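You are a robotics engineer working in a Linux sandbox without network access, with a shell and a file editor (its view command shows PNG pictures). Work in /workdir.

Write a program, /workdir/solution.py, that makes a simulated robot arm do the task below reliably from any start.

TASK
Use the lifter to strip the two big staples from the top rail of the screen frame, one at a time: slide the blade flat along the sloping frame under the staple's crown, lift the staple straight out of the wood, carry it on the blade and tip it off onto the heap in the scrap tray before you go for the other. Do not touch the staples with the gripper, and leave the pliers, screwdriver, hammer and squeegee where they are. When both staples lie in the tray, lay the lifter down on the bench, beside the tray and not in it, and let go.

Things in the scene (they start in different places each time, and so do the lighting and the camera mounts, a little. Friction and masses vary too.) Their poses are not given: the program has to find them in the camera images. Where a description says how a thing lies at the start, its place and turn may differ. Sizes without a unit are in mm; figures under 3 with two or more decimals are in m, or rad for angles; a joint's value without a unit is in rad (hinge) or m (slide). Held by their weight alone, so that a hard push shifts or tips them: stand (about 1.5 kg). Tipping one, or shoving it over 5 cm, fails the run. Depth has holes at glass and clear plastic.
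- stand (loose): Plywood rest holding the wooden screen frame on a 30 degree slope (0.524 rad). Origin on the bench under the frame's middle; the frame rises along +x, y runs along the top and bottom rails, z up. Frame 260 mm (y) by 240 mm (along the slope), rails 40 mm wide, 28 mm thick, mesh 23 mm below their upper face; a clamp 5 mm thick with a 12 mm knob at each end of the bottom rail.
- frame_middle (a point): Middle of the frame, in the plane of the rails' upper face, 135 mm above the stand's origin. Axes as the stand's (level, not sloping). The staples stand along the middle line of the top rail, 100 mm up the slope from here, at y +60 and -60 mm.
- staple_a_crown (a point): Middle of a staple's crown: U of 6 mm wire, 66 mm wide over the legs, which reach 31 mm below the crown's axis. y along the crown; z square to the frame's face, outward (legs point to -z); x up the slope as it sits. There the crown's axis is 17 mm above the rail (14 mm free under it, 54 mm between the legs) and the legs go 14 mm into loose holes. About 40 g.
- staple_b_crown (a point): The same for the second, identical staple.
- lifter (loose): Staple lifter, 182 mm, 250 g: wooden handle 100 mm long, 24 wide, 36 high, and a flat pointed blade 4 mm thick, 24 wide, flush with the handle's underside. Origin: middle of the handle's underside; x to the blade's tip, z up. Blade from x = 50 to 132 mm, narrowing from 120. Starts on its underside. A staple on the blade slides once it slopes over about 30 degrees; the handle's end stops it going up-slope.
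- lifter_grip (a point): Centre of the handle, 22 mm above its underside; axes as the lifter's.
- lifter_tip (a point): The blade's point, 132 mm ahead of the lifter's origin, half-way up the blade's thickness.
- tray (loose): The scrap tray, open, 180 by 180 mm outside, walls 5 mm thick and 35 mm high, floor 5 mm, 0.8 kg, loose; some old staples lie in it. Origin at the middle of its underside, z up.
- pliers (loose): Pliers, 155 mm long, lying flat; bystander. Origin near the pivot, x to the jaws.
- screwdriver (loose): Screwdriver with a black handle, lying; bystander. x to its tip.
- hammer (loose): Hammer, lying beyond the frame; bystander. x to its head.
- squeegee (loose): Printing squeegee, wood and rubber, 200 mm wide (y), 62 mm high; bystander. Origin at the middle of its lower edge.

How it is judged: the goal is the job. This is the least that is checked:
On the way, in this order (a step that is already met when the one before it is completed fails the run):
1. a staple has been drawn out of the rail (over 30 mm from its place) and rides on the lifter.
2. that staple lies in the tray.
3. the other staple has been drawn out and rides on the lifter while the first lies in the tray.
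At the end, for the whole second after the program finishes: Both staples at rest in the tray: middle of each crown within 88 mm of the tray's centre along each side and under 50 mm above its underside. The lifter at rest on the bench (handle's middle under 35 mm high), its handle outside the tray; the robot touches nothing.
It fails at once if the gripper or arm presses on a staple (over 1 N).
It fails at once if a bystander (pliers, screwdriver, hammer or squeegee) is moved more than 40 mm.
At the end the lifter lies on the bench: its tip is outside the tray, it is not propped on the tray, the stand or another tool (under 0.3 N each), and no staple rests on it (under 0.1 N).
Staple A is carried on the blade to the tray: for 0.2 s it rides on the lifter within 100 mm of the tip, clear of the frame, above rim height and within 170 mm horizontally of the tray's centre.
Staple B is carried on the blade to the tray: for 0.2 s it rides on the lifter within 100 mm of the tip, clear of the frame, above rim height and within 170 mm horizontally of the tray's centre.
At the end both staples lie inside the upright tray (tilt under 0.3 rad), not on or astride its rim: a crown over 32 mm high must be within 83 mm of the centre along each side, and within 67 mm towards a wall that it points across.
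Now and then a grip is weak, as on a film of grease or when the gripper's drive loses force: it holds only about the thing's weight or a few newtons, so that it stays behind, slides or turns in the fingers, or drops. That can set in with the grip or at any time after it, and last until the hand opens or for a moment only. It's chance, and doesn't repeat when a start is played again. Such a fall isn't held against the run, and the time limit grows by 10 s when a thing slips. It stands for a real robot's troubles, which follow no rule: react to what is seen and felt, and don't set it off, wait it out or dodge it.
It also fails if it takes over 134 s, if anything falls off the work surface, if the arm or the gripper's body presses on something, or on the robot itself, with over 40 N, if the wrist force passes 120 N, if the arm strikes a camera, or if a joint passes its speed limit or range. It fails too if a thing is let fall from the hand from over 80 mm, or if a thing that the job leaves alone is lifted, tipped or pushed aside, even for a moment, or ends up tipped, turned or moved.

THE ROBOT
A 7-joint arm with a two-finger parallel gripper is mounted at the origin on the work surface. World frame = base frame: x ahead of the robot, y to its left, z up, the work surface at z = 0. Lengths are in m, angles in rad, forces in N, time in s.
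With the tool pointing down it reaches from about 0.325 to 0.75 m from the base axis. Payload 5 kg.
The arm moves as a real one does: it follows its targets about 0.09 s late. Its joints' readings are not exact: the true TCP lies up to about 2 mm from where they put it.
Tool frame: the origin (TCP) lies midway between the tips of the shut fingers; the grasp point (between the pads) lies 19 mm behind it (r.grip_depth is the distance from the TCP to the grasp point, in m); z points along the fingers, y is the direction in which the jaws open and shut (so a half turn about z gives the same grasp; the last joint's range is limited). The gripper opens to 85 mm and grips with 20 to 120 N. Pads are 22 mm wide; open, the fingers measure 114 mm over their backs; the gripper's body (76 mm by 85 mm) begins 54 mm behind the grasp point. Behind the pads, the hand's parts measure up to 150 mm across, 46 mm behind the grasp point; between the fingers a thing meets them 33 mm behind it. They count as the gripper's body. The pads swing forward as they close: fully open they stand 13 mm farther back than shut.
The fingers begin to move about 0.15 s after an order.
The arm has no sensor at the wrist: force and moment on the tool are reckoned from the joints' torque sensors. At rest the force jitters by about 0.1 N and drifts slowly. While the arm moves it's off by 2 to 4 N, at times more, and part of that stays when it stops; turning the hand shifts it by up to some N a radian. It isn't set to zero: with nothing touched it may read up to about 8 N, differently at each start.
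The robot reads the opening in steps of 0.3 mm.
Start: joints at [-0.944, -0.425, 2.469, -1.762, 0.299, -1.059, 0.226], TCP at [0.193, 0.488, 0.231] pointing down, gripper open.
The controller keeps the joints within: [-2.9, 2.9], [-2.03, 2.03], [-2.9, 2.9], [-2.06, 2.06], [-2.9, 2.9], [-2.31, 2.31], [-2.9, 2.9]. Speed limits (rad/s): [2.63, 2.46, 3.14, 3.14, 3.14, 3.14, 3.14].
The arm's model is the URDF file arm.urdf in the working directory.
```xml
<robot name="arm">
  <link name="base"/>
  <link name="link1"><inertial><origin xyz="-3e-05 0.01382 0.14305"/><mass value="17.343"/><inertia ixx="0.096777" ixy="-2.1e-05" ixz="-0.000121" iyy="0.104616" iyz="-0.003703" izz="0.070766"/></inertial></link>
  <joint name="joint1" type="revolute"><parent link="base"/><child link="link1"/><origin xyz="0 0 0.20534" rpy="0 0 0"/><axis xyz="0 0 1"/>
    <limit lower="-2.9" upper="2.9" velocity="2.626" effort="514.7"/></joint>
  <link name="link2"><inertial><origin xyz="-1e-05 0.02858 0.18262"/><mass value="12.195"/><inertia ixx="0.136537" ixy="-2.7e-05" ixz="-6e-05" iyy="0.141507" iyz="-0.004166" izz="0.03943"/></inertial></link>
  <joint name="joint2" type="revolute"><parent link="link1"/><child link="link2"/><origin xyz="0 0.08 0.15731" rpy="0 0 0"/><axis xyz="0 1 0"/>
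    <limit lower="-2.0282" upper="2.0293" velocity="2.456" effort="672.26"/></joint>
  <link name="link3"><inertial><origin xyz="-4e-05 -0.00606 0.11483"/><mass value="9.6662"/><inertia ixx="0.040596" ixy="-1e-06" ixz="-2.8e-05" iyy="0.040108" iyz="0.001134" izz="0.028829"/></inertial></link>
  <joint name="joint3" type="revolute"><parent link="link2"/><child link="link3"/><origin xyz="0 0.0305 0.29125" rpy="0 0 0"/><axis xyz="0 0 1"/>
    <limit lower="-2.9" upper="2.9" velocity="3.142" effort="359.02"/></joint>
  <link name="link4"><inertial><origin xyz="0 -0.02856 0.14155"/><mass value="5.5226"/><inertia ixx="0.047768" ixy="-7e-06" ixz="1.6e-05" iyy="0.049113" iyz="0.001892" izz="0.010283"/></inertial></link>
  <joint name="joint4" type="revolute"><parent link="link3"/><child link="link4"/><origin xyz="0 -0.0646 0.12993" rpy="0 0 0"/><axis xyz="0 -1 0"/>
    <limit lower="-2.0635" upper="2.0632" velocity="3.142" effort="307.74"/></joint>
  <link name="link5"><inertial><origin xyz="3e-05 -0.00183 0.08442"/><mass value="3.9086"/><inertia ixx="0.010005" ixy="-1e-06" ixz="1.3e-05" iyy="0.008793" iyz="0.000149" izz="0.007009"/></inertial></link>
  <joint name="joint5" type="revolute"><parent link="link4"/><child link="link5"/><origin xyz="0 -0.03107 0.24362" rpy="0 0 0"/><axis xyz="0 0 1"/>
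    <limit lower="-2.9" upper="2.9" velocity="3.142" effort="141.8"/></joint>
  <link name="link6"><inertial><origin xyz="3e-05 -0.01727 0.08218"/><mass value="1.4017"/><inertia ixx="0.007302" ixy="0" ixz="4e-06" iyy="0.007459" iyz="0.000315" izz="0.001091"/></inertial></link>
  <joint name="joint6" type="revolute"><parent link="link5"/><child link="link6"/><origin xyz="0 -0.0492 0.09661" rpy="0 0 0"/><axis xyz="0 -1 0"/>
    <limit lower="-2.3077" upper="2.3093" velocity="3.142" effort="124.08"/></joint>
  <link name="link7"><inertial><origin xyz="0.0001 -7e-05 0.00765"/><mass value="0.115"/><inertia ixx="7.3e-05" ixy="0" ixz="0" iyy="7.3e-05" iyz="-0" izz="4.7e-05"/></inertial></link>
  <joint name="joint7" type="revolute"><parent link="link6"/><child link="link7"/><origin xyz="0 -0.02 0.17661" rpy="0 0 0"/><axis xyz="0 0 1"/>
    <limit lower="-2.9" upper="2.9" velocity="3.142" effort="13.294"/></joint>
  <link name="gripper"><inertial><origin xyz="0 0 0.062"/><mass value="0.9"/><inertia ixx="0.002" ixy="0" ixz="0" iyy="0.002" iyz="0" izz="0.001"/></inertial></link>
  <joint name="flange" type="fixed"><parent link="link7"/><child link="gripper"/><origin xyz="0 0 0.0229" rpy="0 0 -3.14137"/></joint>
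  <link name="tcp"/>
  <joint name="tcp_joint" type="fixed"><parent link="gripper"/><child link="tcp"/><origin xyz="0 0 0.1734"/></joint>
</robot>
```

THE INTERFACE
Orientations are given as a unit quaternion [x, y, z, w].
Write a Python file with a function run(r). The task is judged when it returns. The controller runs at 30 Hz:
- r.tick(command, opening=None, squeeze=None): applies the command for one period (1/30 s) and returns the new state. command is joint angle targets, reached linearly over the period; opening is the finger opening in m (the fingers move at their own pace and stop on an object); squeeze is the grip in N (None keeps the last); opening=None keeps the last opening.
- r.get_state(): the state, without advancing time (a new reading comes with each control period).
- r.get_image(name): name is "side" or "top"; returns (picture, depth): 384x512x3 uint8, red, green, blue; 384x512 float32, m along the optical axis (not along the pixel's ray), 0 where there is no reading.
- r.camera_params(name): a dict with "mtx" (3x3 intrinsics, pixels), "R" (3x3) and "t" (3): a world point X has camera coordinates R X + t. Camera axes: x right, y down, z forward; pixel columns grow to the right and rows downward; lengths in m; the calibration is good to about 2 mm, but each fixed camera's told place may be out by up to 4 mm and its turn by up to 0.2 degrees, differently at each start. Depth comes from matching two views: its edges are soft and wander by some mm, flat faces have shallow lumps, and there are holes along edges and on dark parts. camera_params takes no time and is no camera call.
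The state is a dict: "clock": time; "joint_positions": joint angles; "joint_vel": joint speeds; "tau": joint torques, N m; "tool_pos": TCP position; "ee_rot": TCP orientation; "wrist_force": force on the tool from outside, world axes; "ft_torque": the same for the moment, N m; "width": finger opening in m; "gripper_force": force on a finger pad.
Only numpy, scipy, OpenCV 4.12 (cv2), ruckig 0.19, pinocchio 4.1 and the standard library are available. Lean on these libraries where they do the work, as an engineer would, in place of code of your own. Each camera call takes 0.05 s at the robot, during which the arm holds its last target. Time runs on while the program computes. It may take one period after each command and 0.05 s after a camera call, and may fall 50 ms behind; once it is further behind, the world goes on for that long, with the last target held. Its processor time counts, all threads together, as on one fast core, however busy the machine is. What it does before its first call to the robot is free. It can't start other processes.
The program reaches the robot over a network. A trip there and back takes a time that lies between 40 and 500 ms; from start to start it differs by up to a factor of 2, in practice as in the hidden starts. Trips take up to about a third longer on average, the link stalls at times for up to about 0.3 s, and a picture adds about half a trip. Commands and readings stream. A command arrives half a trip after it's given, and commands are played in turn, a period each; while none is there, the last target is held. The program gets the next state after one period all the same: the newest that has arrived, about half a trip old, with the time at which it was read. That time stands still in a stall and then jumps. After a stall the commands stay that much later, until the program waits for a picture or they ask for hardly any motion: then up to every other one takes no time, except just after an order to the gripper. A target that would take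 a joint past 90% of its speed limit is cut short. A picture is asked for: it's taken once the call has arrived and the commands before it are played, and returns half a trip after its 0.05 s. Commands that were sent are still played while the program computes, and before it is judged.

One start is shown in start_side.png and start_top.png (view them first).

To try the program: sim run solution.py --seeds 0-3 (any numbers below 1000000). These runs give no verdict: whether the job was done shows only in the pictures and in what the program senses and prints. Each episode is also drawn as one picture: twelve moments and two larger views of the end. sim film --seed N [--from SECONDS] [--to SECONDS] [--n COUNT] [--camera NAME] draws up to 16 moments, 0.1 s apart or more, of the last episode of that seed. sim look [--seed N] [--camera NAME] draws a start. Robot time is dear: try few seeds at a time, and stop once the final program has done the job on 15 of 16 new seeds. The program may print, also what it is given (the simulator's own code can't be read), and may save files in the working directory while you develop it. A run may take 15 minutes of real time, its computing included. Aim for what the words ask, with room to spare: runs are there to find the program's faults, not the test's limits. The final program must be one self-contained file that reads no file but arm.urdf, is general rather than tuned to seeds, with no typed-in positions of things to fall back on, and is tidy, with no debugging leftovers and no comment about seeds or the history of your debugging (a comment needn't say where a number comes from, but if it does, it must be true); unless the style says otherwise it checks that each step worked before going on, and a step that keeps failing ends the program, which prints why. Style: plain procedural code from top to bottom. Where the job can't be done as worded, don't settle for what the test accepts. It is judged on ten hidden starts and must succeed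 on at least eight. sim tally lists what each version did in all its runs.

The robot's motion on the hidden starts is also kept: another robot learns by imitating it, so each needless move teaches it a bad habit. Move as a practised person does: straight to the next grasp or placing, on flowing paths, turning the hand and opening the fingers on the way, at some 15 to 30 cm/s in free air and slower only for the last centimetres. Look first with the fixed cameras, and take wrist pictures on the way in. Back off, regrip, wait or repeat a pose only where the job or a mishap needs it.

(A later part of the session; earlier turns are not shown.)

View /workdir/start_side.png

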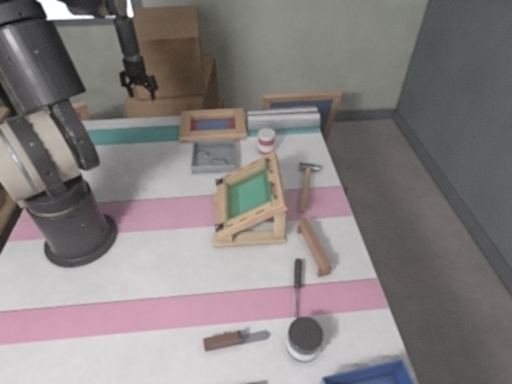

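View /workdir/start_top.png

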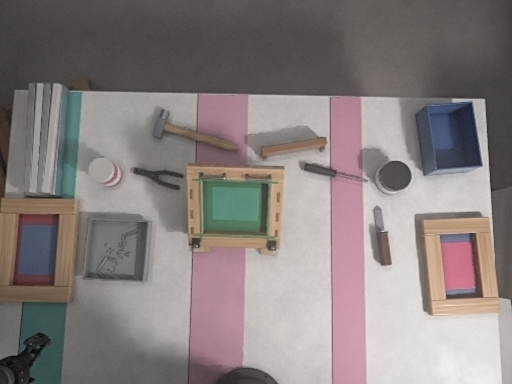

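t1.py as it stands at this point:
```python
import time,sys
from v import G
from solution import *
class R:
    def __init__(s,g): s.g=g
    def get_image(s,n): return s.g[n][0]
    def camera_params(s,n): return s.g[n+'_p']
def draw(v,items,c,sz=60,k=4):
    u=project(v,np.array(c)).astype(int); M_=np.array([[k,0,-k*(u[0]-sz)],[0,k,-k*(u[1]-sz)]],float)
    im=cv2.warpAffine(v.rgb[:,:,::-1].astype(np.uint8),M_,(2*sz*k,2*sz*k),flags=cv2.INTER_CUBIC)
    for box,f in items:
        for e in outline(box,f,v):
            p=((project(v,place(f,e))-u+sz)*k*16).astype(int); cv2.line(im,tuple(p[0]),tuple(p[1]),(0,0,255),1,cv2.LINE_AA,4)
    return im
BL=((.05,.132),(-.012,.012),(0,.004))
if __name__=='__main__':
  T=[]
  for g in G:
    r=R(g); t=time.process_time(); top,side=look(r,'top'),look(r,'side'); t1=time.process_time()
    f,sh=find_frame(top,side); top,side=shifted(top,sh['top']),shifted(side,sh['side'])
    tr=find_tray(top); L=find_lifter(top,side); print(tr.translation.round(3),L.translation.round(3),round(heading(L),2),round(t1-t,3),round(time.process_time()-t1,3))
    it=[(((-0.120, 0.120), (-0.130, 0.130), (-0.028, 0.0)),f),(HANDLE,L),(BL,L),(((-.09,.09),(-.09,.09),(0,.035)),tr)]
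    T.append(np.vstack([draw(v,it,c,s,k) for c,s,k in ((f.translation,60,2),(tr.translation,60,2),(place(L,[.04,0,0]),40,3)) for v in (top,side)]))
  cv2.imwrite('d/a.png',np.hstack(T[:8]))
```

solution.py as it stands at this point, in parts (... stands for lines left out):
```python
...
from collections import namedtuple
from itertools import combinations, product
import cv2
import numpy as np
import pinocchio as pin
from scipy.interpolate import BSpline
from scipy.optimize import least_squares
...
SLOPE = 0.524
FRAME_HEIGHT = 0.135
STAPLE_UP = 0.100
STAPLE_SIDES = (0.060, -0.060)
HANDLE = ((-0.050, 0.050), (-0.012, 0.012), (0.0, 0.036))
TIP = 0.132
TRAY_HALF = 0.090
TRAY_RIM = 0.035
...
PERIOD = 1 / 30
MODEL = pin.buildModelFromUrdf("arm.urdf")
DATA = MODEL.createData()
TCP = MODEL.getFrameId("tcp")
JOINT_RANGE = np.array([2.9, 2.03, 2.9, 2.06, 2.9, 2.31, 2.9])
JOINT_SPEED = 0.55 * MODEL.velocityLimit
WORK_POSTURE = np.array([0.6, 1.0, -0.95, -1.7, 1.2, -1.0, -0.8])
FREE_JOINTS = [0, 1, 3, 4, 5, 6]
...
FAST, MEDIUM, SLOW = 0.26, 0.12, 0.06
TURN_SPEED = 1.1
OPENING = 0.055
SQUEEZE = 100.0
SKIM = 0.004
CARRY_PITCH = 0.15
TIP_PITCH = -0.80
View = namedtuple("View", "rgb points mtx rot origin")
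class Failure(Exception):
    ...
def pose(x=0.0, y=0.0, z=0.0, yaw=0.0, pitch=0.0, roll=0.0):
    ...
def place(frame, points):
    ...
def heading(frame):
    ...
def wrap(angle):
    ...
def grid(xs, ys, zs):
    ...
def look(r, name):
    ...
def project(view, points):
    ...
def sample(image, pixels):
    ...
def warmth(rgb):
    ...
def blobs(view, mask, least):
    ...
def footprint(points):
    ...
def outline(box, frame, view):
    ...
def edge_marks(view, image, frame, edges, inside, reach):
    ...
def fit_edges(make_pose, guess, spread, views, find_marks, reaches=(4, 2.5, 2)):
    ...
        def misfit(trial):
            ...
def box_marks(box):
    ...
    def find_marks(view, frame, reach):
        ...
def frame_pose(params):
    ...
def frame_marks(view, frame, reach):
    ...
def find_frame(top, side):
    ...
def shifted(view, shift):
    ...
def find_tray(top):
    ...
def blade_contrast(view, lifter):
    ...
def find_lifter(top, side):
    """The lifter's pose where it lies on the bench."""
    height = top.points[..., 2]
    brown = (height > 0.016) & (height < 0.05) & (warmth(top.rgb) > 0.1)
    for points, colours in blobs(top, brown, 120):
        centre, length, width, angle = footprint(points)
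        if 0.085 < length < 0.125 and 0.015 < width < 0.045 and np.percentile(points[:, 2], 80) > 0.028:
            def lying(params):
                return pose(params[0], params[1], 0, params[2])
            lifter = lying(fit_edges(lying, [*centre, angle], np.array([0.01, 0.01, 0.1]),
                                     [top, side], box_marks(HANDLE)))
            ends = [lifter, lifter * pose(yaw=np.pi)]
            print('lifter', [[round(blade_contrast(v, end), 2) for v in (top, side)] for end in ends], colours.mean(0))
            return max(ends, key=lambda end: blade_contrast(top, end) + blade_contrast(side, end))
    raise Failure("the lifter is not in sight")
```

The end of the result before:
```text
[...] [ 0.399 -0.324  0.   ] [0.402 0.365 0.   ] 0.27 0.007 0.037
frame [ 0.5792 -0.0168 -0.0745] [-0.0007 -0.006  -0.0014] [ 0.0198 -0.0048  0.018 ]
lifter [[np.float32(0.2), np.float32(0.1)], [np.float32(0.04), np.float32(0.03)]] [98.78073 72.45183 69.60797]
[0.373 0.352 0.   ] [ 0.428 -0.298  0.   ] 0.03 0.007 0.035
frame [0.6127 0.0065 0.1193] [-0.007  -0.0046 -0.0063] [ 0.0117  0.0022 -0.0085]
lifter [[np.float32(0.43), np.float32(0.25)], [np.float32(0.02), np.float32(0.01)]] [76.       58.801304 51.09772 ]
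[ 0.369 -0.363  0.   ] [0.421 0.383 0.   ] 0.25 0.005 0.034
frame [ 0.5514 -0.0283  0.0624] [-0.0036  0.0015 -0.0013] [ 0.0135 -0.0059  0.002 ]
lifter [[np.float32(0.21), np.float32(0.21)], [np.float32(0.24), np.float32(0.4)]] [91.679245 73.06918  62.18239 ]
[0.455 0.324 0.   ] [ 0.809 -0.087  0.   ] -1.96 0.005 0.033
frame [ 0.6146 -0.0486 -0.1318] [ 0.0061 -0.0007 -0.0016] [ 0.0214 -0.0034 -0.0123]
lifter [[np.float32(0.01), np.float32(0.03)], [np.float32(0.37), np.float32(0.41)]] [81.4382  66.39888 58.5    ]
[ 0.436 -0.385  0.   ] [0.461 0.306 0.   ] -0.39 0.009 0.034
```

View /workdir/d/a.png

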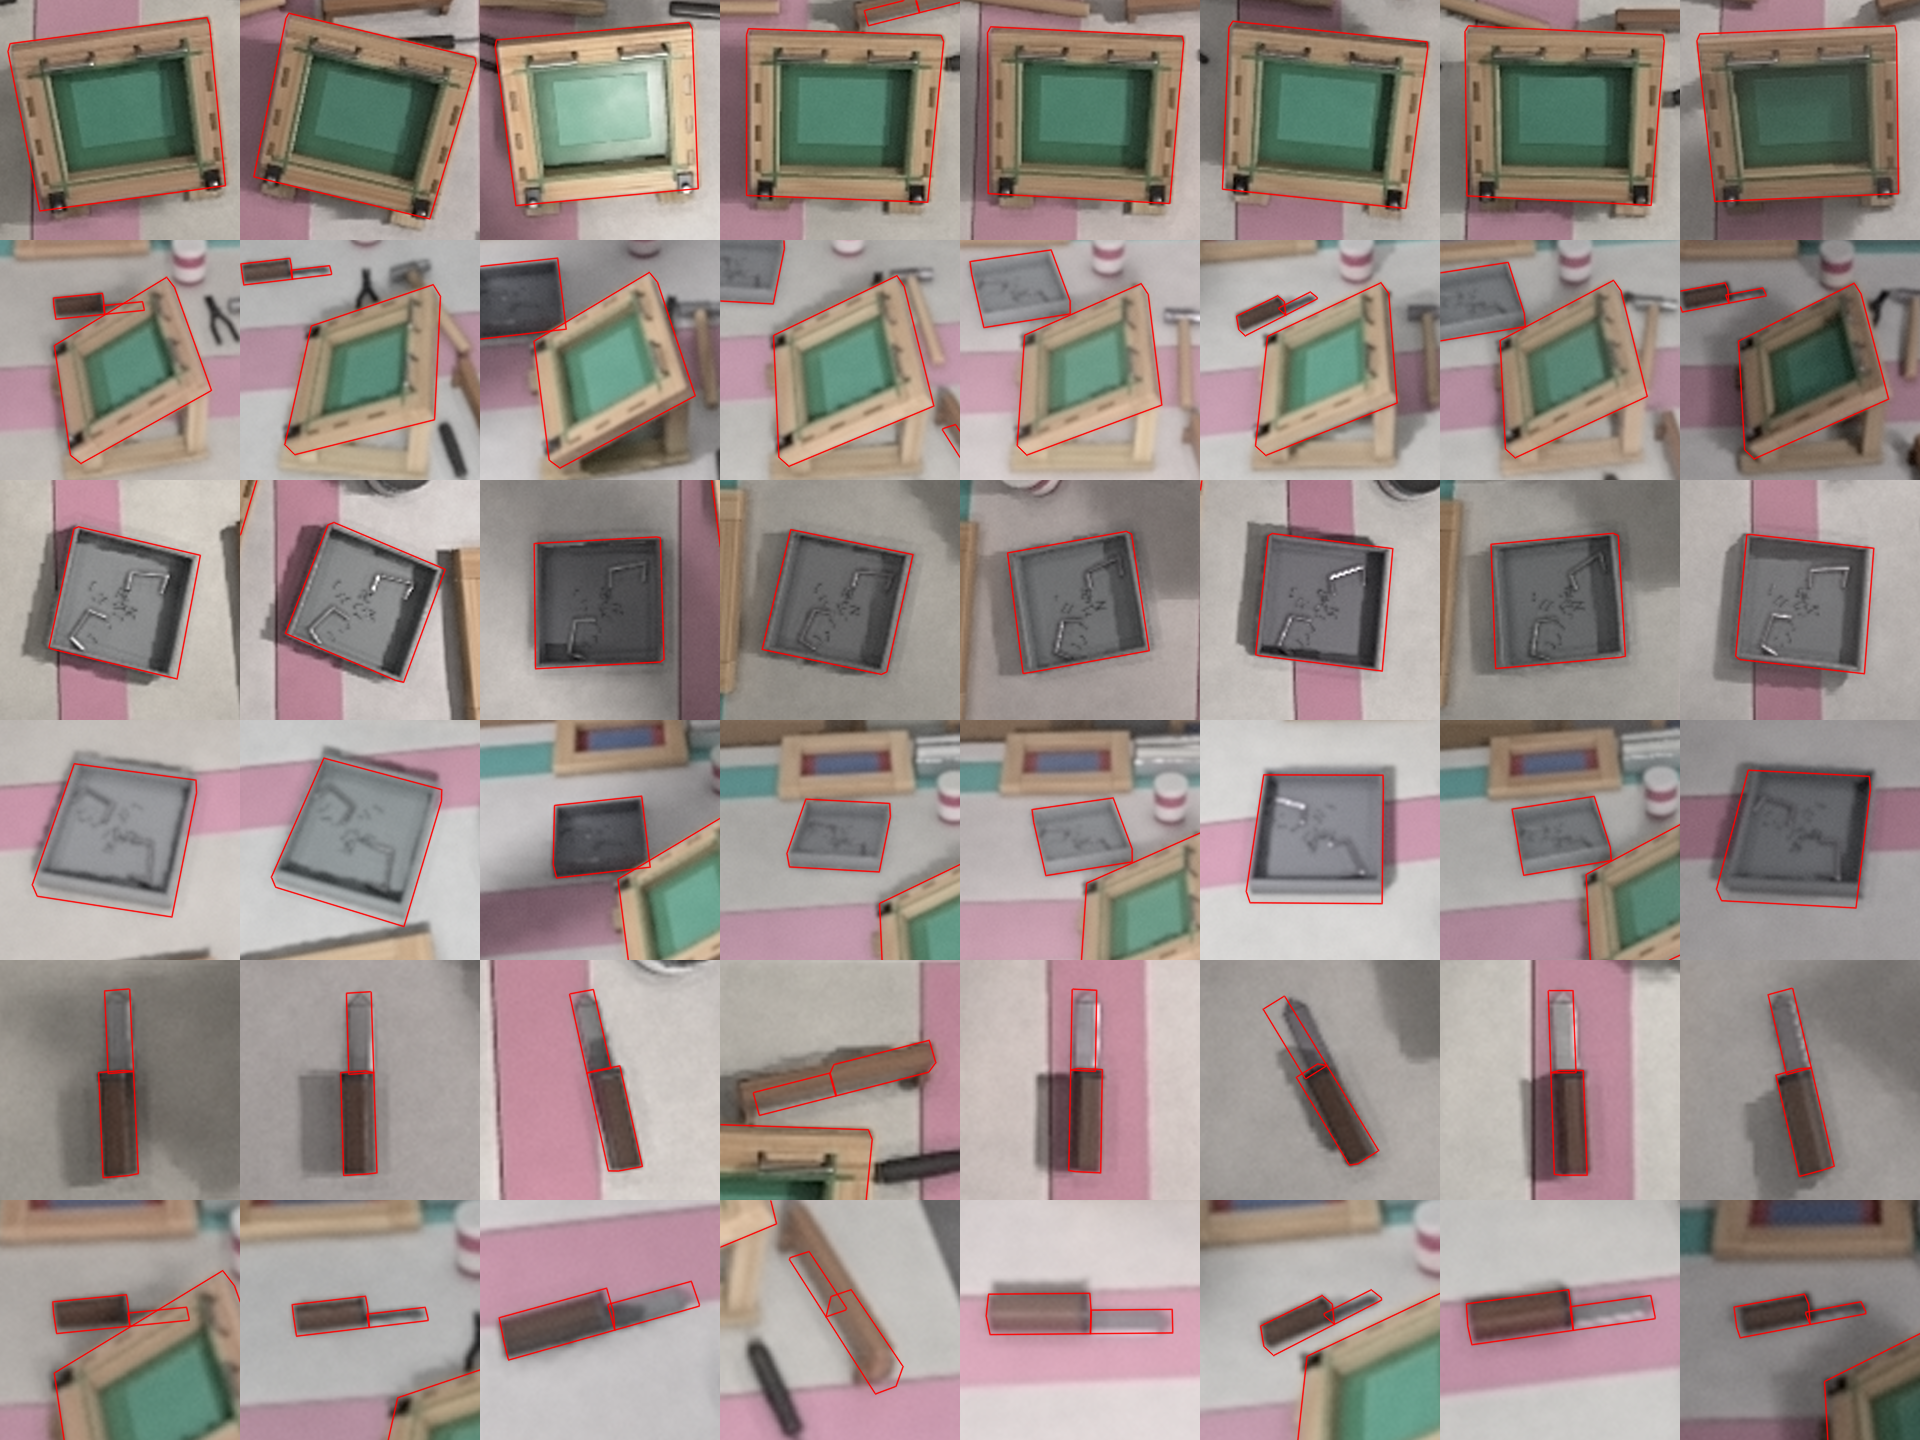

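```bash
cd /workdir; python3 - <<'E'
s=open('solution.py').read()
s=s.replace("""    brown = (height > 0.016) & (height < 0.05) & (warmth(top.rgb) > 0.1)
    for points, colours in blobs(top, brown, 120):""","""    brown = (height > 0.016) & (warmth(top.rgb) > 0.1)
    for points, colours in blobs(top, brown, 120):""").replace("np.percentile(points[:, 2], 80) > 0.028","0.028 < np.percentile(points[:, 2], 80) < 0.045").replace("[top, side], box_marks","[top], box_marks")
s+='''

# ---------------------------------------------------------------- the arm

def tool_pose(q):
    pin.framesForwardKinematics(MODEL, DATA, q)
    return DATA.oMf[TCP].copy()


def solve(target, q):
    """Joint angles near q for a tool pose, with the elbow's swivel left as it is."""
    q = q.copy()
    for _ in range(30):
        error = pin.log6(tool_pose(q).actInv(target)).vector
        if np.linalg.norm(error) < 1e-5:
            return q
        jacobian = pin.computeFrameJacobian(MODEL, DATA, q, TCP)[:, FREE_JOINTS]
        step = jacobian.T @ np.linalg.solve(jacobian @ jacobian.T + 1e-6 * np.eye(6), error)
        q[FREE_JOINTS] += step * min(1.0, 0.3 / abs(step).max())
    return None


def reach_margin(target):
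    """How far the joints stay from their limits, and the elbow from straight, at a tool pose."""
    q = solve(target, WORK_POSTURE)
    return -1.0 if q is None else min((JOINT_RANGE - abs(q)).min(), -q[3] - 0.3)


def curve(start, end, *bends):
    """Poses from start to end, on a Bezier curve drawn towards the given points."""
    controls = np.array([start.translation, *bends, end.translation])
    degree = len(controls) - 1
    turn = pin.log3(start.rotation.T @ end.rotation)
    size = np.linalg.norm(np.diff(controls, axis=0), axis=1).sum() + 0.15 * np.linalg.norm(turn)
    shares = np.linspace(0, 1, 3 + int(size / 0.012))[1:]
    points = BSpline(np.repeat([0.0, 1.0], degree + 1), controls, degree)(shares)
    return [pin.SE3(start.rotation @ pin.exp3(turn * share), point) for share, point in zip(shares, points)]


def joint_path(q, legs, hold):
    """(joint angles, speed) along legs of (poses, speed); hold is the tool's pose in the moved frame."""
    path = []
    for poses, speed in legs:
        for target in poses:
            q = solve(target * hold, q)
            if q is None or np.any(abs(q) > JOINT_RANGE - 0.02):
                raise Failure("a move is out of the arm's reach")
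            path.append((q, speed))
    return path


def swing_path(start, end, frame):
    """A short, upright path for the hand, on which the arm changes into its working posture."""
    shares = np.linspace(0, 1, 18)
    basis = BSpline.design_matrix(shares, np.r_[0, 0, 0, np.linspace(0, 1, 4), 1, 1, 1], 3).toarray()
    stand = pose(*frame.translation[:2], 0, heading(frame))

    def joints(inner):
        return basis @ np.vstack([start, inner.reshape(-1, 7), end])

    def cost(inner):
        qs = joints(inner)
        tools = np.array([tool_pose(q).homogeneous for q in qs])
        points = tools[:, :3, 3]
        beside = np.linalg.norm(np.maximum(abs(place(stand.inverse(), points)[:, :2]) - [0.12, 0.14], 0), axis=1)
        floor = np.maximum(points[-1, 2], 0.29 - 1.5 * beside)
        return np.concatenate([
            np.diff(qs, axis=0).ravel(), 3 * np.diff(qs, 2, axis=0).ravel(),
            10 * np.diff(points, axis=0).ravel(), 30 * np.diff(points, 2, axis=0).ravel(),
            0.7 * tools[:, :2, 2].ravel(), 30 * np.maximum(floor - points[:, 2], 0),
            20 * np.maximum(abs(qs) - JOINT_RANGE + 0.12, 0).ravel()])

    inner = least_squares(cost, np.linspace(start, end, 6)[1:-1].ravel(), ftol=1e-2, max_nfev=12).x
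    return [(q, FAST) for q in joints(inner)[1:]]


def timed(start, path):
    """Joint targets, one per period, that run along a path with its corners and ends smoothed."""
    qs = np.array([start] + [q for q, _ in path])
    tools = [tool_pose(q) for q in qs]
    spans = [max(np.linalg.norm(b.translation - a.translation) / speed,
                 np.linalg.norm(pin.log3(a.rotation.T @ b.rotation)) / TURN_SPEED,
                 (abs(step) / JOINT_SPEED).max())
             for a, b, step, (_, speed) in zip(tools, tools[1:], np.diff(qs, axis=0), path)]
    times = np.r_[0, np.cumsum(spans)]
    window = np.hanning(16)[1:-1]
    ticks = np.arange(1 - len(window), np.ceil(times[-1] / PERIOD) + len(window)) * PERIOD
    return np.column_stack([np.convolve(np.interp(ticks, times, joint), window / window.sum(), "valid")
                            for joint in qs.T])
'''
open('solution.py','w').write(s)
E
cat > mk1.py <<'E'
s=open('solution.py').read()+'''
import pickle,time
def run(r):
    LOG=[];PICS=[]
    def snap(tag,names=('side','top')):
        for n in names:
            im=r.get_image(n); PICS.append((tag,n,im,r.camera_params(n),r.get_state()))
    def play(qs,**k):
        for q in qs: LOG.append((q,r.tick(q,**k)))
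        return qs[-1]
    snap('start')
    class Fk:
        def get_image(s,n): return [p for p in PICS if p[1]==n][-1][2]
        def camera_params(s,n): return r.camera_params(n)
    top,side=look(Fk(),'top'),look(Fk(),'side')
    frame,sh=find_frame(top,side); top,side=shifted(top,sh['top']),shifted(side,sh['side'])
    tray=find_tray(top); L=find_lifter(top,side)
    hold=pose(.012,0,.026,pitch=-.08)*pose(roll=np.pi)*pose(z=r.grip_depth)
    q=r.get_state()['joint_positions']
    up=L*pose(z=.075); q1=solve(up*hold,WORK_POSTURE)
    q=play(timed(q,swing_path(q,q1,frame)+joint_path(q1,[(curve(up,L*pose(z=.02)),MEDIUM),(curve(L*pose(z=.02),L),SLOW)],hold)),opening=OPENING)
    play([q]*22,opening=0.,squeeze=SQUEEZE)
    cur=L
    def go(q,legs): return play(timed(q,joint_path(q,legs,hold)))
    sg=np.sign(tray.translation[1])
    for y in sorted(STAPLE_SIDES,key=lambda y:-y*L.translation[1]):
        aim=frame*pose(.065-TIP,y,SKIM); pre=aim*pose(z=.02)
        q=go(q,[(curve(cur,pre,cur.translation+[0,0,.22],pre.translation+[0,0,.12]),FAST),(curve(pre,aim),SLOW)])
        snap('aim')
        ins=frame*pose(.1+.05-TIP,y,SKIM); out=ins*pose(z=.055)
        q=go(q,[(curve(aim,ins),SLOW),(curve(ins,ins*pose(z=.03)),SLOW*.7),(curve(ins*pose(z=.03),out),MEDIUM)])
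        snap('out')
        for yaw in -sg*np.arange(0,1.3,.1):
            tp=pose(*tray.translation[:2],0,yaw)*pose(-.02,0,.045,pitch=TIP_PITCH)*pose(-TIP)
            if reach_margin(tp*hold)>.2: break
        ov=pose(*tray.translation[:2],0,yaw)*pose(-.0,0,.11,pitch=CARRY_PITCH)*pose(-TIP)
        q=go(q,[(curve(out,ov,out.translation+[0,0,.07],ov.translation+[0,0,.17]),FAST),([x*pose(-TIP) for x in curve(ov*pose(TIP),tp*pose(TIP))],MEDIUM)])
        snap('tip')
        cur=tp
    pickle.dump(dict(log=LOG,pics=PICS,hold=hold.homogeneous),open(f'd/r{time.time_ns()}.pkl','wb'))
'''
open('x1.py','w').write(s)
E
python3 t1.py | grep '^\['; python3 mk1.py; sim run x1.py --seeds 0-2
```

```text
[ 0.437 -0.346  0.   ] [0.445 0.329 0.   ] 0.08 0.019 0.039
[ 0.477 -0.383  0.   ] [0.466 0.317 0.   ] 0.08 0.016 0.038
[0.402 0.288 0.   ] [ 0.488 -0.359  0.   ] 0.16 0.007 0.037
[0.439 0.361 0.   ] [ 0.418 -0.311  0.   ] 0.44 0.006 0.037
[0.482 0.352 0.   ] [ 0.463 -0.282  0.   ] -0.04 0.007 0.035
[ 0.479 -0.296  0.   ] [0.466 0.306 0.   ] 0.51 0.008 0.038
[0.456 0.357 0.   ] [ 0.477 -0.285  0.   ] 0.05 0.005 0.037
[ 0.399 -0.324  0.   ] [0.4   0.365 0.   ] 0.28 0.005 0.038
[0.373 0.352 0.   ] [ 0.428 -0.299  0.   ] 0.03 0.009 0.038
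[ 0.369 -0.363  0.   ] [0.421 0.383 0.   ] 0.26 0.005 0.034
[0.455 0.324 0.   ] [ 0.476 -0.313  0.   ] 0.38 0.005 0.032
[ 0.436 -0.385  0.   ] [0.46  0.306 0.   ] -0.38 0.01 0.034
seed 0: ran (31.44 s, 0.07 s of it while the program computed)
  peaks (forces smoothed over 0.04 s; joint_speed as a share of its limit): {'wrist_N': 26.28, 'joint_speed': 0.56}
  printed:
    frame [0.5285 0.034  0.1311] [-0.0043 -0.0056 -0.0085] [0.0152 0.0059 0.0192]
    lifter [[np.float32(0.15), np.float32(0.08)], [np.float32(0.0), np.float32(0.0)]] [71.40476 56.43254 49.34127]
seed 1: ran (31.13 s, 0.07 s of it while the program computed)
  peaks (forces smoothed over 0.04 s; joint_speed as a share of its limit): {'wrist_N': 26.24, 'joint_speed': 0.51}
  printed:
    frame [ 0.5482 -0.0206  0.0757] [ 0.0078 -0.0086 -0.014 ] [ 0.0175 -0.0088  0.0107]
    lifter [[np.float32(0.62), np.float32(0.57)], [np.float32(0.01), np.float32(0.0)]] [89.30594  71.70319  66.365295]
seed 2: ran (28.94 s, 0.12 s of it while the program computed)
  peaks (forces smoothed over 0.04 s; joint_speed as a share of its limit): {'wrist_N': 27.92, 'joint_speed': 0.56}
  printed:
    frame [ 0.617  -0.0571 -0.2154] [ 0.0035  0.0004 -0.0188] [ 0.0196 -0.008   0.    ]
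    lifter [[np.float32(0.42), np.float32(0.67)], [np.float32(0.01), np.float32(0.01)]] [74.84804  59.372547 53.52451 ]
seed 0 drawn, picture: /workdir/pics/film_15_0.png
seed 1 drawn, picture: /workdir/pics/film_15_1.png
seed 2 drawn, picture: /workdir/pics/film_15_2.png
3 run
```

View /workdir/pics/film_15_0.png

```bash
cd /workdir; cat > t2.py <<'E'
from t1 import *
import glob,pickle
np.set_printoptions(precision=2,suppress=True,linewidth=200)
def view(p):
    class F:
        def get_image(s,n): return p[2]
        def camera_params(s,n): return p[3]
    return look(F(),p[1])
if __name__=='__main__':
  rows=[]
  for f in sorted(glob.glob('d/r*.pkl')):
    D=pickle.load(open(f,'rb')); hold=pin.SE3(D['hold'])
    T={'top':[],'side':[]}
    for p in D['pics'][2:]:
        L=tool_pose(p[4]['joint_positions'])*hold.inverse()
        T[p[1]].append(draw(view(p),[],place(L,[.06,0,0]),53,3))
        if p[1]=='side': print(p[0],round(p[4]['clock'],1),p[4]['wrist_force'],p[4]['ft_torque'],p[4]['width'],p[4]['gripper_force'])
    rows+=[np.hstack(T['side']),np.hstack(T['top'])]
  cv2.imwrite('d/a.png',np.vstack(rows))
  for q,s in D['log'][60:380:4]: print(round(s['clock'],2),s['tool_pos']*1000,s['wrist_force'],s['ft_torque'],round(s['width'],4),round(s['gripper_force'],1))
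E
python3 t2.py
```

View /workdir/d/a.png

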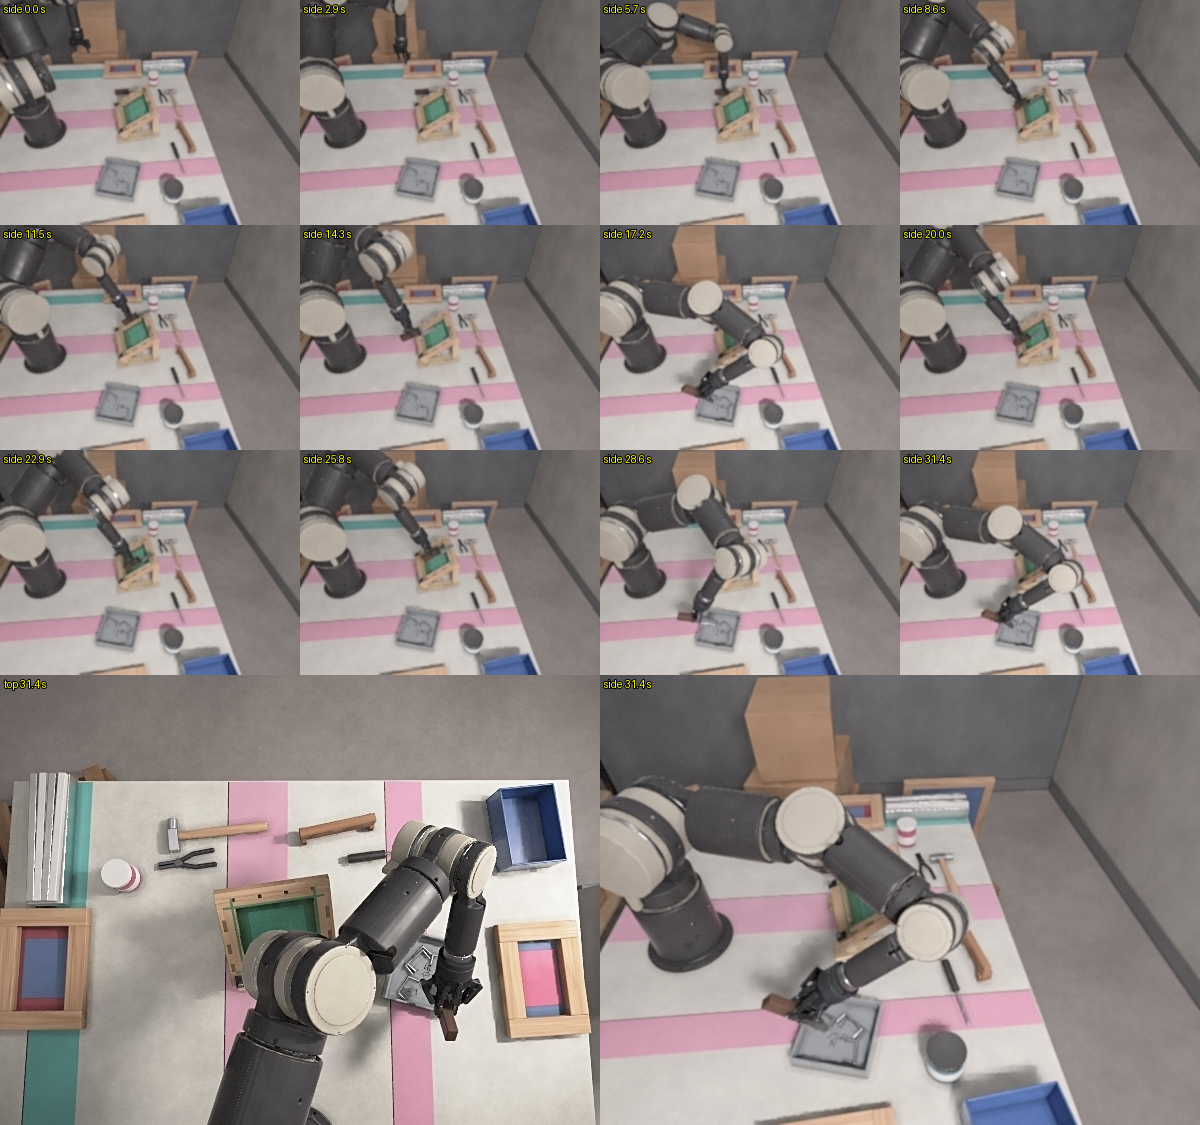

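```text
aim 7.8 [-3.25 -1.36 -4.33] [ 0.26  0.4  -0.15] 0.02232 98.03568005561829
out 11.4 [-1.98 -1.37 -4.23] [ 0.23  0.42 -0.1 ] 0.02232 98.3052384853363
tip 15.8 [-1.35 -0.19 -5.68] [ 0.55 -0.72 -0.09] 0.02232 101.08810901641846
aim 19.4 [-0.55 -0.37 -5.64] [ 0.34  0.31 -0.04] 0.02232 101.17597103118896
out 23.1 [-1.76 -0.98 -4.09] [ 0.19  0.44 -0.08] 0.02232 100.84889531135559
tip 27.1 [-1.1  -1.53 -5.66] [ 0.59 -0.7  -0.14] 0.02232 103.0604338645935
aim 9.6 [-4.18 -1.2  -3.45] [-0.01  0.53 -0.18] 0.02232 97.99265742301941
out 13.4 [-2.99 -2.24 -3.57] [-0.01  0.55 -0.27] 0.02232 98.02061676979065
tip 17.8 [-1.79  0.29 -1.8 ] [-0.18 -0.74 -0.08] 0.02232 100.76499581336975
aim 21.5 [-3.81 -1.79 -3.52] [-0.    0.54 -0.23] 0.02232 100.75746059417725
out 25.2 [-3.56 -1.   -3.  ] [-0.05  0.5  -0.14] 0.02232 100.69815158843994
tip 29.3 [-2.22 -1.27 -2.37] [-0.26 -0.69 -0.13] 0.02232 102.84255981445312
aim 8.1 [ 5.23 -0.54 -2.62] [-0.17 -0.26 -0.35] 0.02232 97.99867987632751
out 12.2 [ 5.42 -1.44 -4.08] [-0.33 -0.19 -0.43] 0.02232 98.06409001350403
tip 16.8 [ 3.02 -1.95 -9.35] [-0.61 -2.15  0.13] 0.02232 98.50878238677979
aim 20.7 [ 5.68 -1.95 -3.99] [-0.43 -0.21 -0.47] 0.02232 98.39969515800476
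out 24.9 [ 2.83 -0.67 -3.44] [-0.18  0.15 -0.2 ] 0.02232 98.38553667068481
tip 29.4 [ 2.42 -1.72 -8.76] [-0.5  -1.98  0.1 ] 0.02232 100.72181940078735
3.09 [359.   363.35 198.77] [ 1.97  0.99 -2.51] [-0.11 -0.53 -0.16] 0.055 0.0
3.23 [376.89 353.84 176.19] [ 3.14 -0.32 -0.18] [-0.11 -0.6  -0.18] 0.055 0.0
3.34 [392.87 346.6  155.11] [ 2.8  -0.34 -2.83] [-0.26 -0.65 -0.16] 0.055 0.0
3.48 [412.75 338.87 129.67] [ 3.3   0.08 -2.45] [-0.16 -0.7  -0.2 ] 0.055 0.0
3.62 [432.32 331.8  105.91] [ 4.35 -2.69 -3.55] [-0.67 -0.85 -0.18] 0.055 0.0
3.76 [447.12 325.35  83.09] [ 4.69 -1.29 -2.45] [-0.32 -0.84 -0.19] 0.055 0.0
3.88 [451.8  321.75  61.13] [ 5.41 -2.12 -3.46] [-0.44 -0.97 -0.2 ] 0.055 0.0
4.02 [452.35 325.41  46.97] [ 3.46  0.29 -3.13] [-0.05 -0.71 -0.16] 0.055 0.0
4.15 [456.11 332.09  42.7 ] [ 4.55 -0.2  -1.81] [-0.2  -0.85 -0.22] 0.055 0.0
4.28 [457.36 333.02  32.24] [ 4.8  -1.38 -3.51] [-0.42 -0.87 -0.22] 0.055 0.0
4.42 [455.52 330.19  17.63] [ 3.88 -0.77 -4.09] [-0.34 -0.72 -0.18] 0.055 0.0
4.56 [454.57 328.88   8.27] [ 4.49 -1.68 -2.6 ] [-0.4  -0.82 -0.19] 0.055 0.0
4.68 [455.19 329.39   6.9 ] [ 3.19 -1.75 -2.24] [-0.4  -0.64 -0.15] 0.055 0.0
4.83 [455.85 330.15   7.98] [ 3.54 -1.76 -2.91] [-0.44 -0.69 -0.17] 0.055 0.0
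4.92 [456.01 330.41   8.38] [ 3.61 -1.81 -3.35] [-0.44 -0.69 -0.16] 0.0455 0.0
5.08 [456.06 330.41   8.48] [-5.18  0.51 39.38] [-0.33  1.55 -0.14] 0.0226 85.6
5.22 [456.14 330.31   8.6 ] [-1.8   0.86 11.24] [-0.08  0.51 -0.16] 0.0223 97.3
5.35 [456.14 330.31   8.6 ] [-1.67  0.98 11.55] [-0.08  0.5  -0.15] 0.0223 97.3
5.49 [456.14 330.31   8.6 ] [-1.6   0.68 11.38] [-0.09  0.5  -0.16] 0.0223 97.3
5.62 [456.14 330.32   8.6 ] [-1.58  0.42  9.27] [-0.18  0.44 -0.15] 0.0223 97.3
5.75 [456.05 327.57  10.92] [ 4.94 -1.35 -6.18] [-0.34 -0.95 -0.21] 0.0223 98.0
5.88 [455.21 323.17  27.78] [ 5.08 -2.43 -6.98] [-0.53 -0.97 -0.22] 0.0223 98.0
6.01 [455.62 320.59  59.62] [ 4.44 -0.03 -7.35] [-0.26 -0.82 -0.22] 0.0223 98.0
6.16 [456.39 312.18 101.21] [ 3.86  0.17 -5.52] [-0.19 -0.62 -0.19] 0.0223 98.0
6.28 [456.43 297.39 130.36] [ 4.35 -0.4  -5.44] [-0.27 -0.7  -0.24] 0.0223 98.0
6.42 [456.32 274.15 158.13] [ 3.2  -0.35 -3.86] [-0.16 -0.45 -0.18] 0.0223 98.0
6.56 [456.38 247.64 179.76] [ 3.37 -0.87 -5.05] [-0.3  -0.35 -0.2 ] 0.0223 98.0
6.69 [456.46 217.65 195.57] [ 5.38 -0.35 -4.88] [-0.26 -0.61 -0.3 ] 0.0223 98.0
6.83 [456.37 186.01 203.99] [ 5.16 -0.65 -3.98] [-0.28 -0.49 -0.3 ] 0.0223 98.0
6.95 [456.53 155.36 203.91] [ 3.05 -2.35 -2.62] [-0.47 -0.17 -0.29] 0.0223 98.0
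7.09 [456.31 125.08 192.98] [ 3.18 -0.48 -2.68] [-0.16 -0.13 -0.21] 0.0223 98.0
7.21 [455.6  105.88 176.73] [ 4.21 -1.27 -4.32] [-0.34 -0.13 -0.31] 0.0223 98.0
7.34 [454.78  91.71 154.77] [ 3.38 -2.53 -3.7 ] [-0.46  0.   -0.37] 0.0223 98.0
7.49 [455.65  83.97 134.41] [ 4.34 -0.69 -3.05] [-0.15 -0.18 -0.31] 0.0223 98.0
8.8 [464.49  84.85 116.56] [ 4.81 -1.06 -2.55] [-0.22 -0.22 -0.35] 0.0223 98.0
8.92 [464.5   84.85 116.56] [ 4.67 -1.03 -2.64] [-0.22 -0.21 -0.35] 0.0223 98.0
9.07 [464.5   84.85 116.56] [ 4.68 -1.1  -2.71] [-0.23 -0.2  -0.35] 0.0223 98.0
9.2 [464.51  84.87 116.57] [ 4.64 -1.14 -2.6 ] [-0.23 -0.21 -0.36] 0.0223 98.0
9.32 [465.17  85.21 116.88] [ 4.58 -0.74 -2.36] [-0.17 -0.22 -0.34] 0.0223 98.0
9.45 [467.65  85.43 118.34] [ 3.37 -1.42 -3.61] [-0.33  0.05 -0.31] 0.0223 98.0
9.59 [473.65  86.21 121.8 ] [ 3.11 -1.56 -3.01] [-0.32  0.05 -0.3 ] 0.0223 98.0
9.73 [480.45  87.11 125.75] [ 4.66 -2.69 -3.47] [-0.54 -0.11 -0.47] 0.0223 98.0
9.87 [484.89  87.52 128.53] [ 3.52 -1.86 -3.29] [-0.35 -0.02 -0.36] 0.0223 98.0
9.98 [491.3   88.59 132.23] [ 3.62 -3.33 -2.77] [-0.59 -0.02 -0.47] 0.0223 98.0
10.12 [498.51  89.36 136.34] [ 5.    0.64 -2.65] [ 0.02 -0.25 -0.25] 0.0223 98.0
10.26 [505.32  90.23 140.24] [ 3.89 -2.51 -3.39] [-0.5  -0.04 -0.43] 0.0223 98.0
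10.39 [512.19  91.14 144.26] [ 3.29 -0.65 -4.11] [-0.25  0.11 -0.24] 0.0223 98.0
10.53 [519.49  92.1  148.53] [ 2.98 -1.22 -3.83] [-0.33  0.15 -0.27] 0.0223 98.0
10.67 [526.35  92.98 152.53] [ 5.09 -1.94 -2.57] [-0.37 -0.24 -0.45] 0.0223 98.0
10.78 [531.49  93.45 155.67] [ 3.12 -0.96 -2.36] [-0.21  0.04 -0.25] 0.0223 98.0
10.93 [534.8   92.91 159.5 ] [ 3.43 -0.78 -3.9 ] [-0.25  0.08 -0.25] 0.0223 98.0
11.05 [534.14  92.52 164.19] [ 4.6  -1.57 -4.15] [-0.39 -0.05 -0.37] 0.0223 98.0
11.19 [531.11  93.94 170.84] [ 3.25 -1.52 -5.02] [-0.44  0.21 -0.33] 0.0223 98.0
11.31 [528.8   94.15 175.67] [ 2.94 -1.41 -4.89] [-0.41  0.25 -0.29] 0.0223 98.0
11.47 [525.11  92.99 180.65] [ 3.54 -1.23 -5.27] [-0.4   0.18 -0.31] 0.0223 98.0
12.78 [510.29  90.7  206.94] [ 4.77 -0.52 -3.87] [-0.2  -0.13 -0.33] 0.0223 98.1
12.9 [510.29  90.69 206.94] [ 5.1  -0.37 -3.68] [-0.2  -0.14 -0.33] 0.0223 98.1
13.04 [510.29  90.69 206.94] [ 5.01 -0.62 -3.65] [-0.23 -0.14 -0.35] 0.0223 98.1
13.18 [510.29  90.69 206.94] [ 5.06 -0.53 -3.78] [-0.21 -0.16 -0.35] 0.0223 98.1
13.3 [509.76  89.67 207.05] [ 4.33 -2.48 -4.49] [-0.48 -0.02 -0.44] 0.0223 98.1
13.44 [507.02  86.28 211.05] [ 2.17  1.26 -5.08] [-0.01  0.3  -0.06] 0.0223 98.1
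13.58 [499.73  69.75 224.42] [ 5.94 -1.51 -4.15] [-0.44 -0.32 -0.47] 0.0223 98.1
13.69 [491.1   47.2  236.25] [ 5.81 -0.18 -2.79] [-0.16 -0.37 -0.33] 0.0223 98.1
13.83 [478.25  13.44 246.22] [ 3.54 -1.87 -3.57] [-0.39 -0.09 -0.32] 0.0223 98.1
13.95 [465.92 -14.73 248.9 ] [ 2.16 -0.44 -3.17] [-0.15  0.08 -0.16] 0.0223 98.1
14.12 [448.32 -54.55 249.35] [ 4.51 -1.4  -4.11] [-0.3  -0.24 -0.3 ] 0.0223 98.1
14.23 [435.05 -82.84 247.93] [ 2.35 -1.44 -3.56] [-0.28  0.01 -0.21] 0.0223 98.1
14.38 [ 419.35 -118.38  245.28] [ 3.99 -2.55 -3.39] [-0.45 -0.3  -0.35] 0.0223 98.1
14.52 [ 405.48 -149.93  240.96] [ 4.13 -1.51 -4.42] [-0.36 -0.3  -0.3 ] 0.0223 98.1
14.65 [ 392.   -180.1   234.78] [ 5.21 -0.55 -6.23] [-0.27 -0.41 -0.29] 0.0223 98.1
14.77 [ 380.68 -206.05  228.14] [ 5.26  0.03 -3.5 ] [-0.06 -0.53 -0.26] 0.0223 98.1
14.92 [ 365.44 -240.5   216.55] [ 5.05 -2.13 -5.36] [-0.47 -0.47 -0.33] 0.0223 98.1
15.05 [ 352.34 -269.94  203.01] [ 4.03 -3.17 -2.89] [-0.52 -0.44 -0.32] 0.0223 98.1
15.18 [ 340.21 -297.36  185.65] [ 5.05 -1.32 -3.73] [-0.28 -0.64 -0.3 ] 0.0223 98.1
15.31 [ 330.15 -319.46  164.75] [ 4.91 -3.21 -4.57] [-0.62 -0.62 -0.35] 0.0223 98.1
15.44 [ 321.43 -336.96  137.15] [ 3.36 -2.45 -5.47] [-0.48 -0.41 -0.23] 0.0223 98.1
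15.57 [ 313.96 -345.52  112.17] [ 5.3  -3.85 -6.39] [-0.71 -0.85 -0.34] 0.0223 98.0
15.71 [ 310.51 -346.13  104.93] [ 5.51 -0.72 -5.52] [-0.23 -1.09 -0.31] 0.0223 98.0
15.85 [ 315.22 -344.89  113.63] [ 2.29 -1.95 -5.83] [-0.52 -0.72 -0.06] 0.0223 98.1
15.97 [ 319.12 -344.65  121.67] [ 4.72 -1.18 -6.88] [-0.41 -1.34 -0.16] 0.0223 98.1
```

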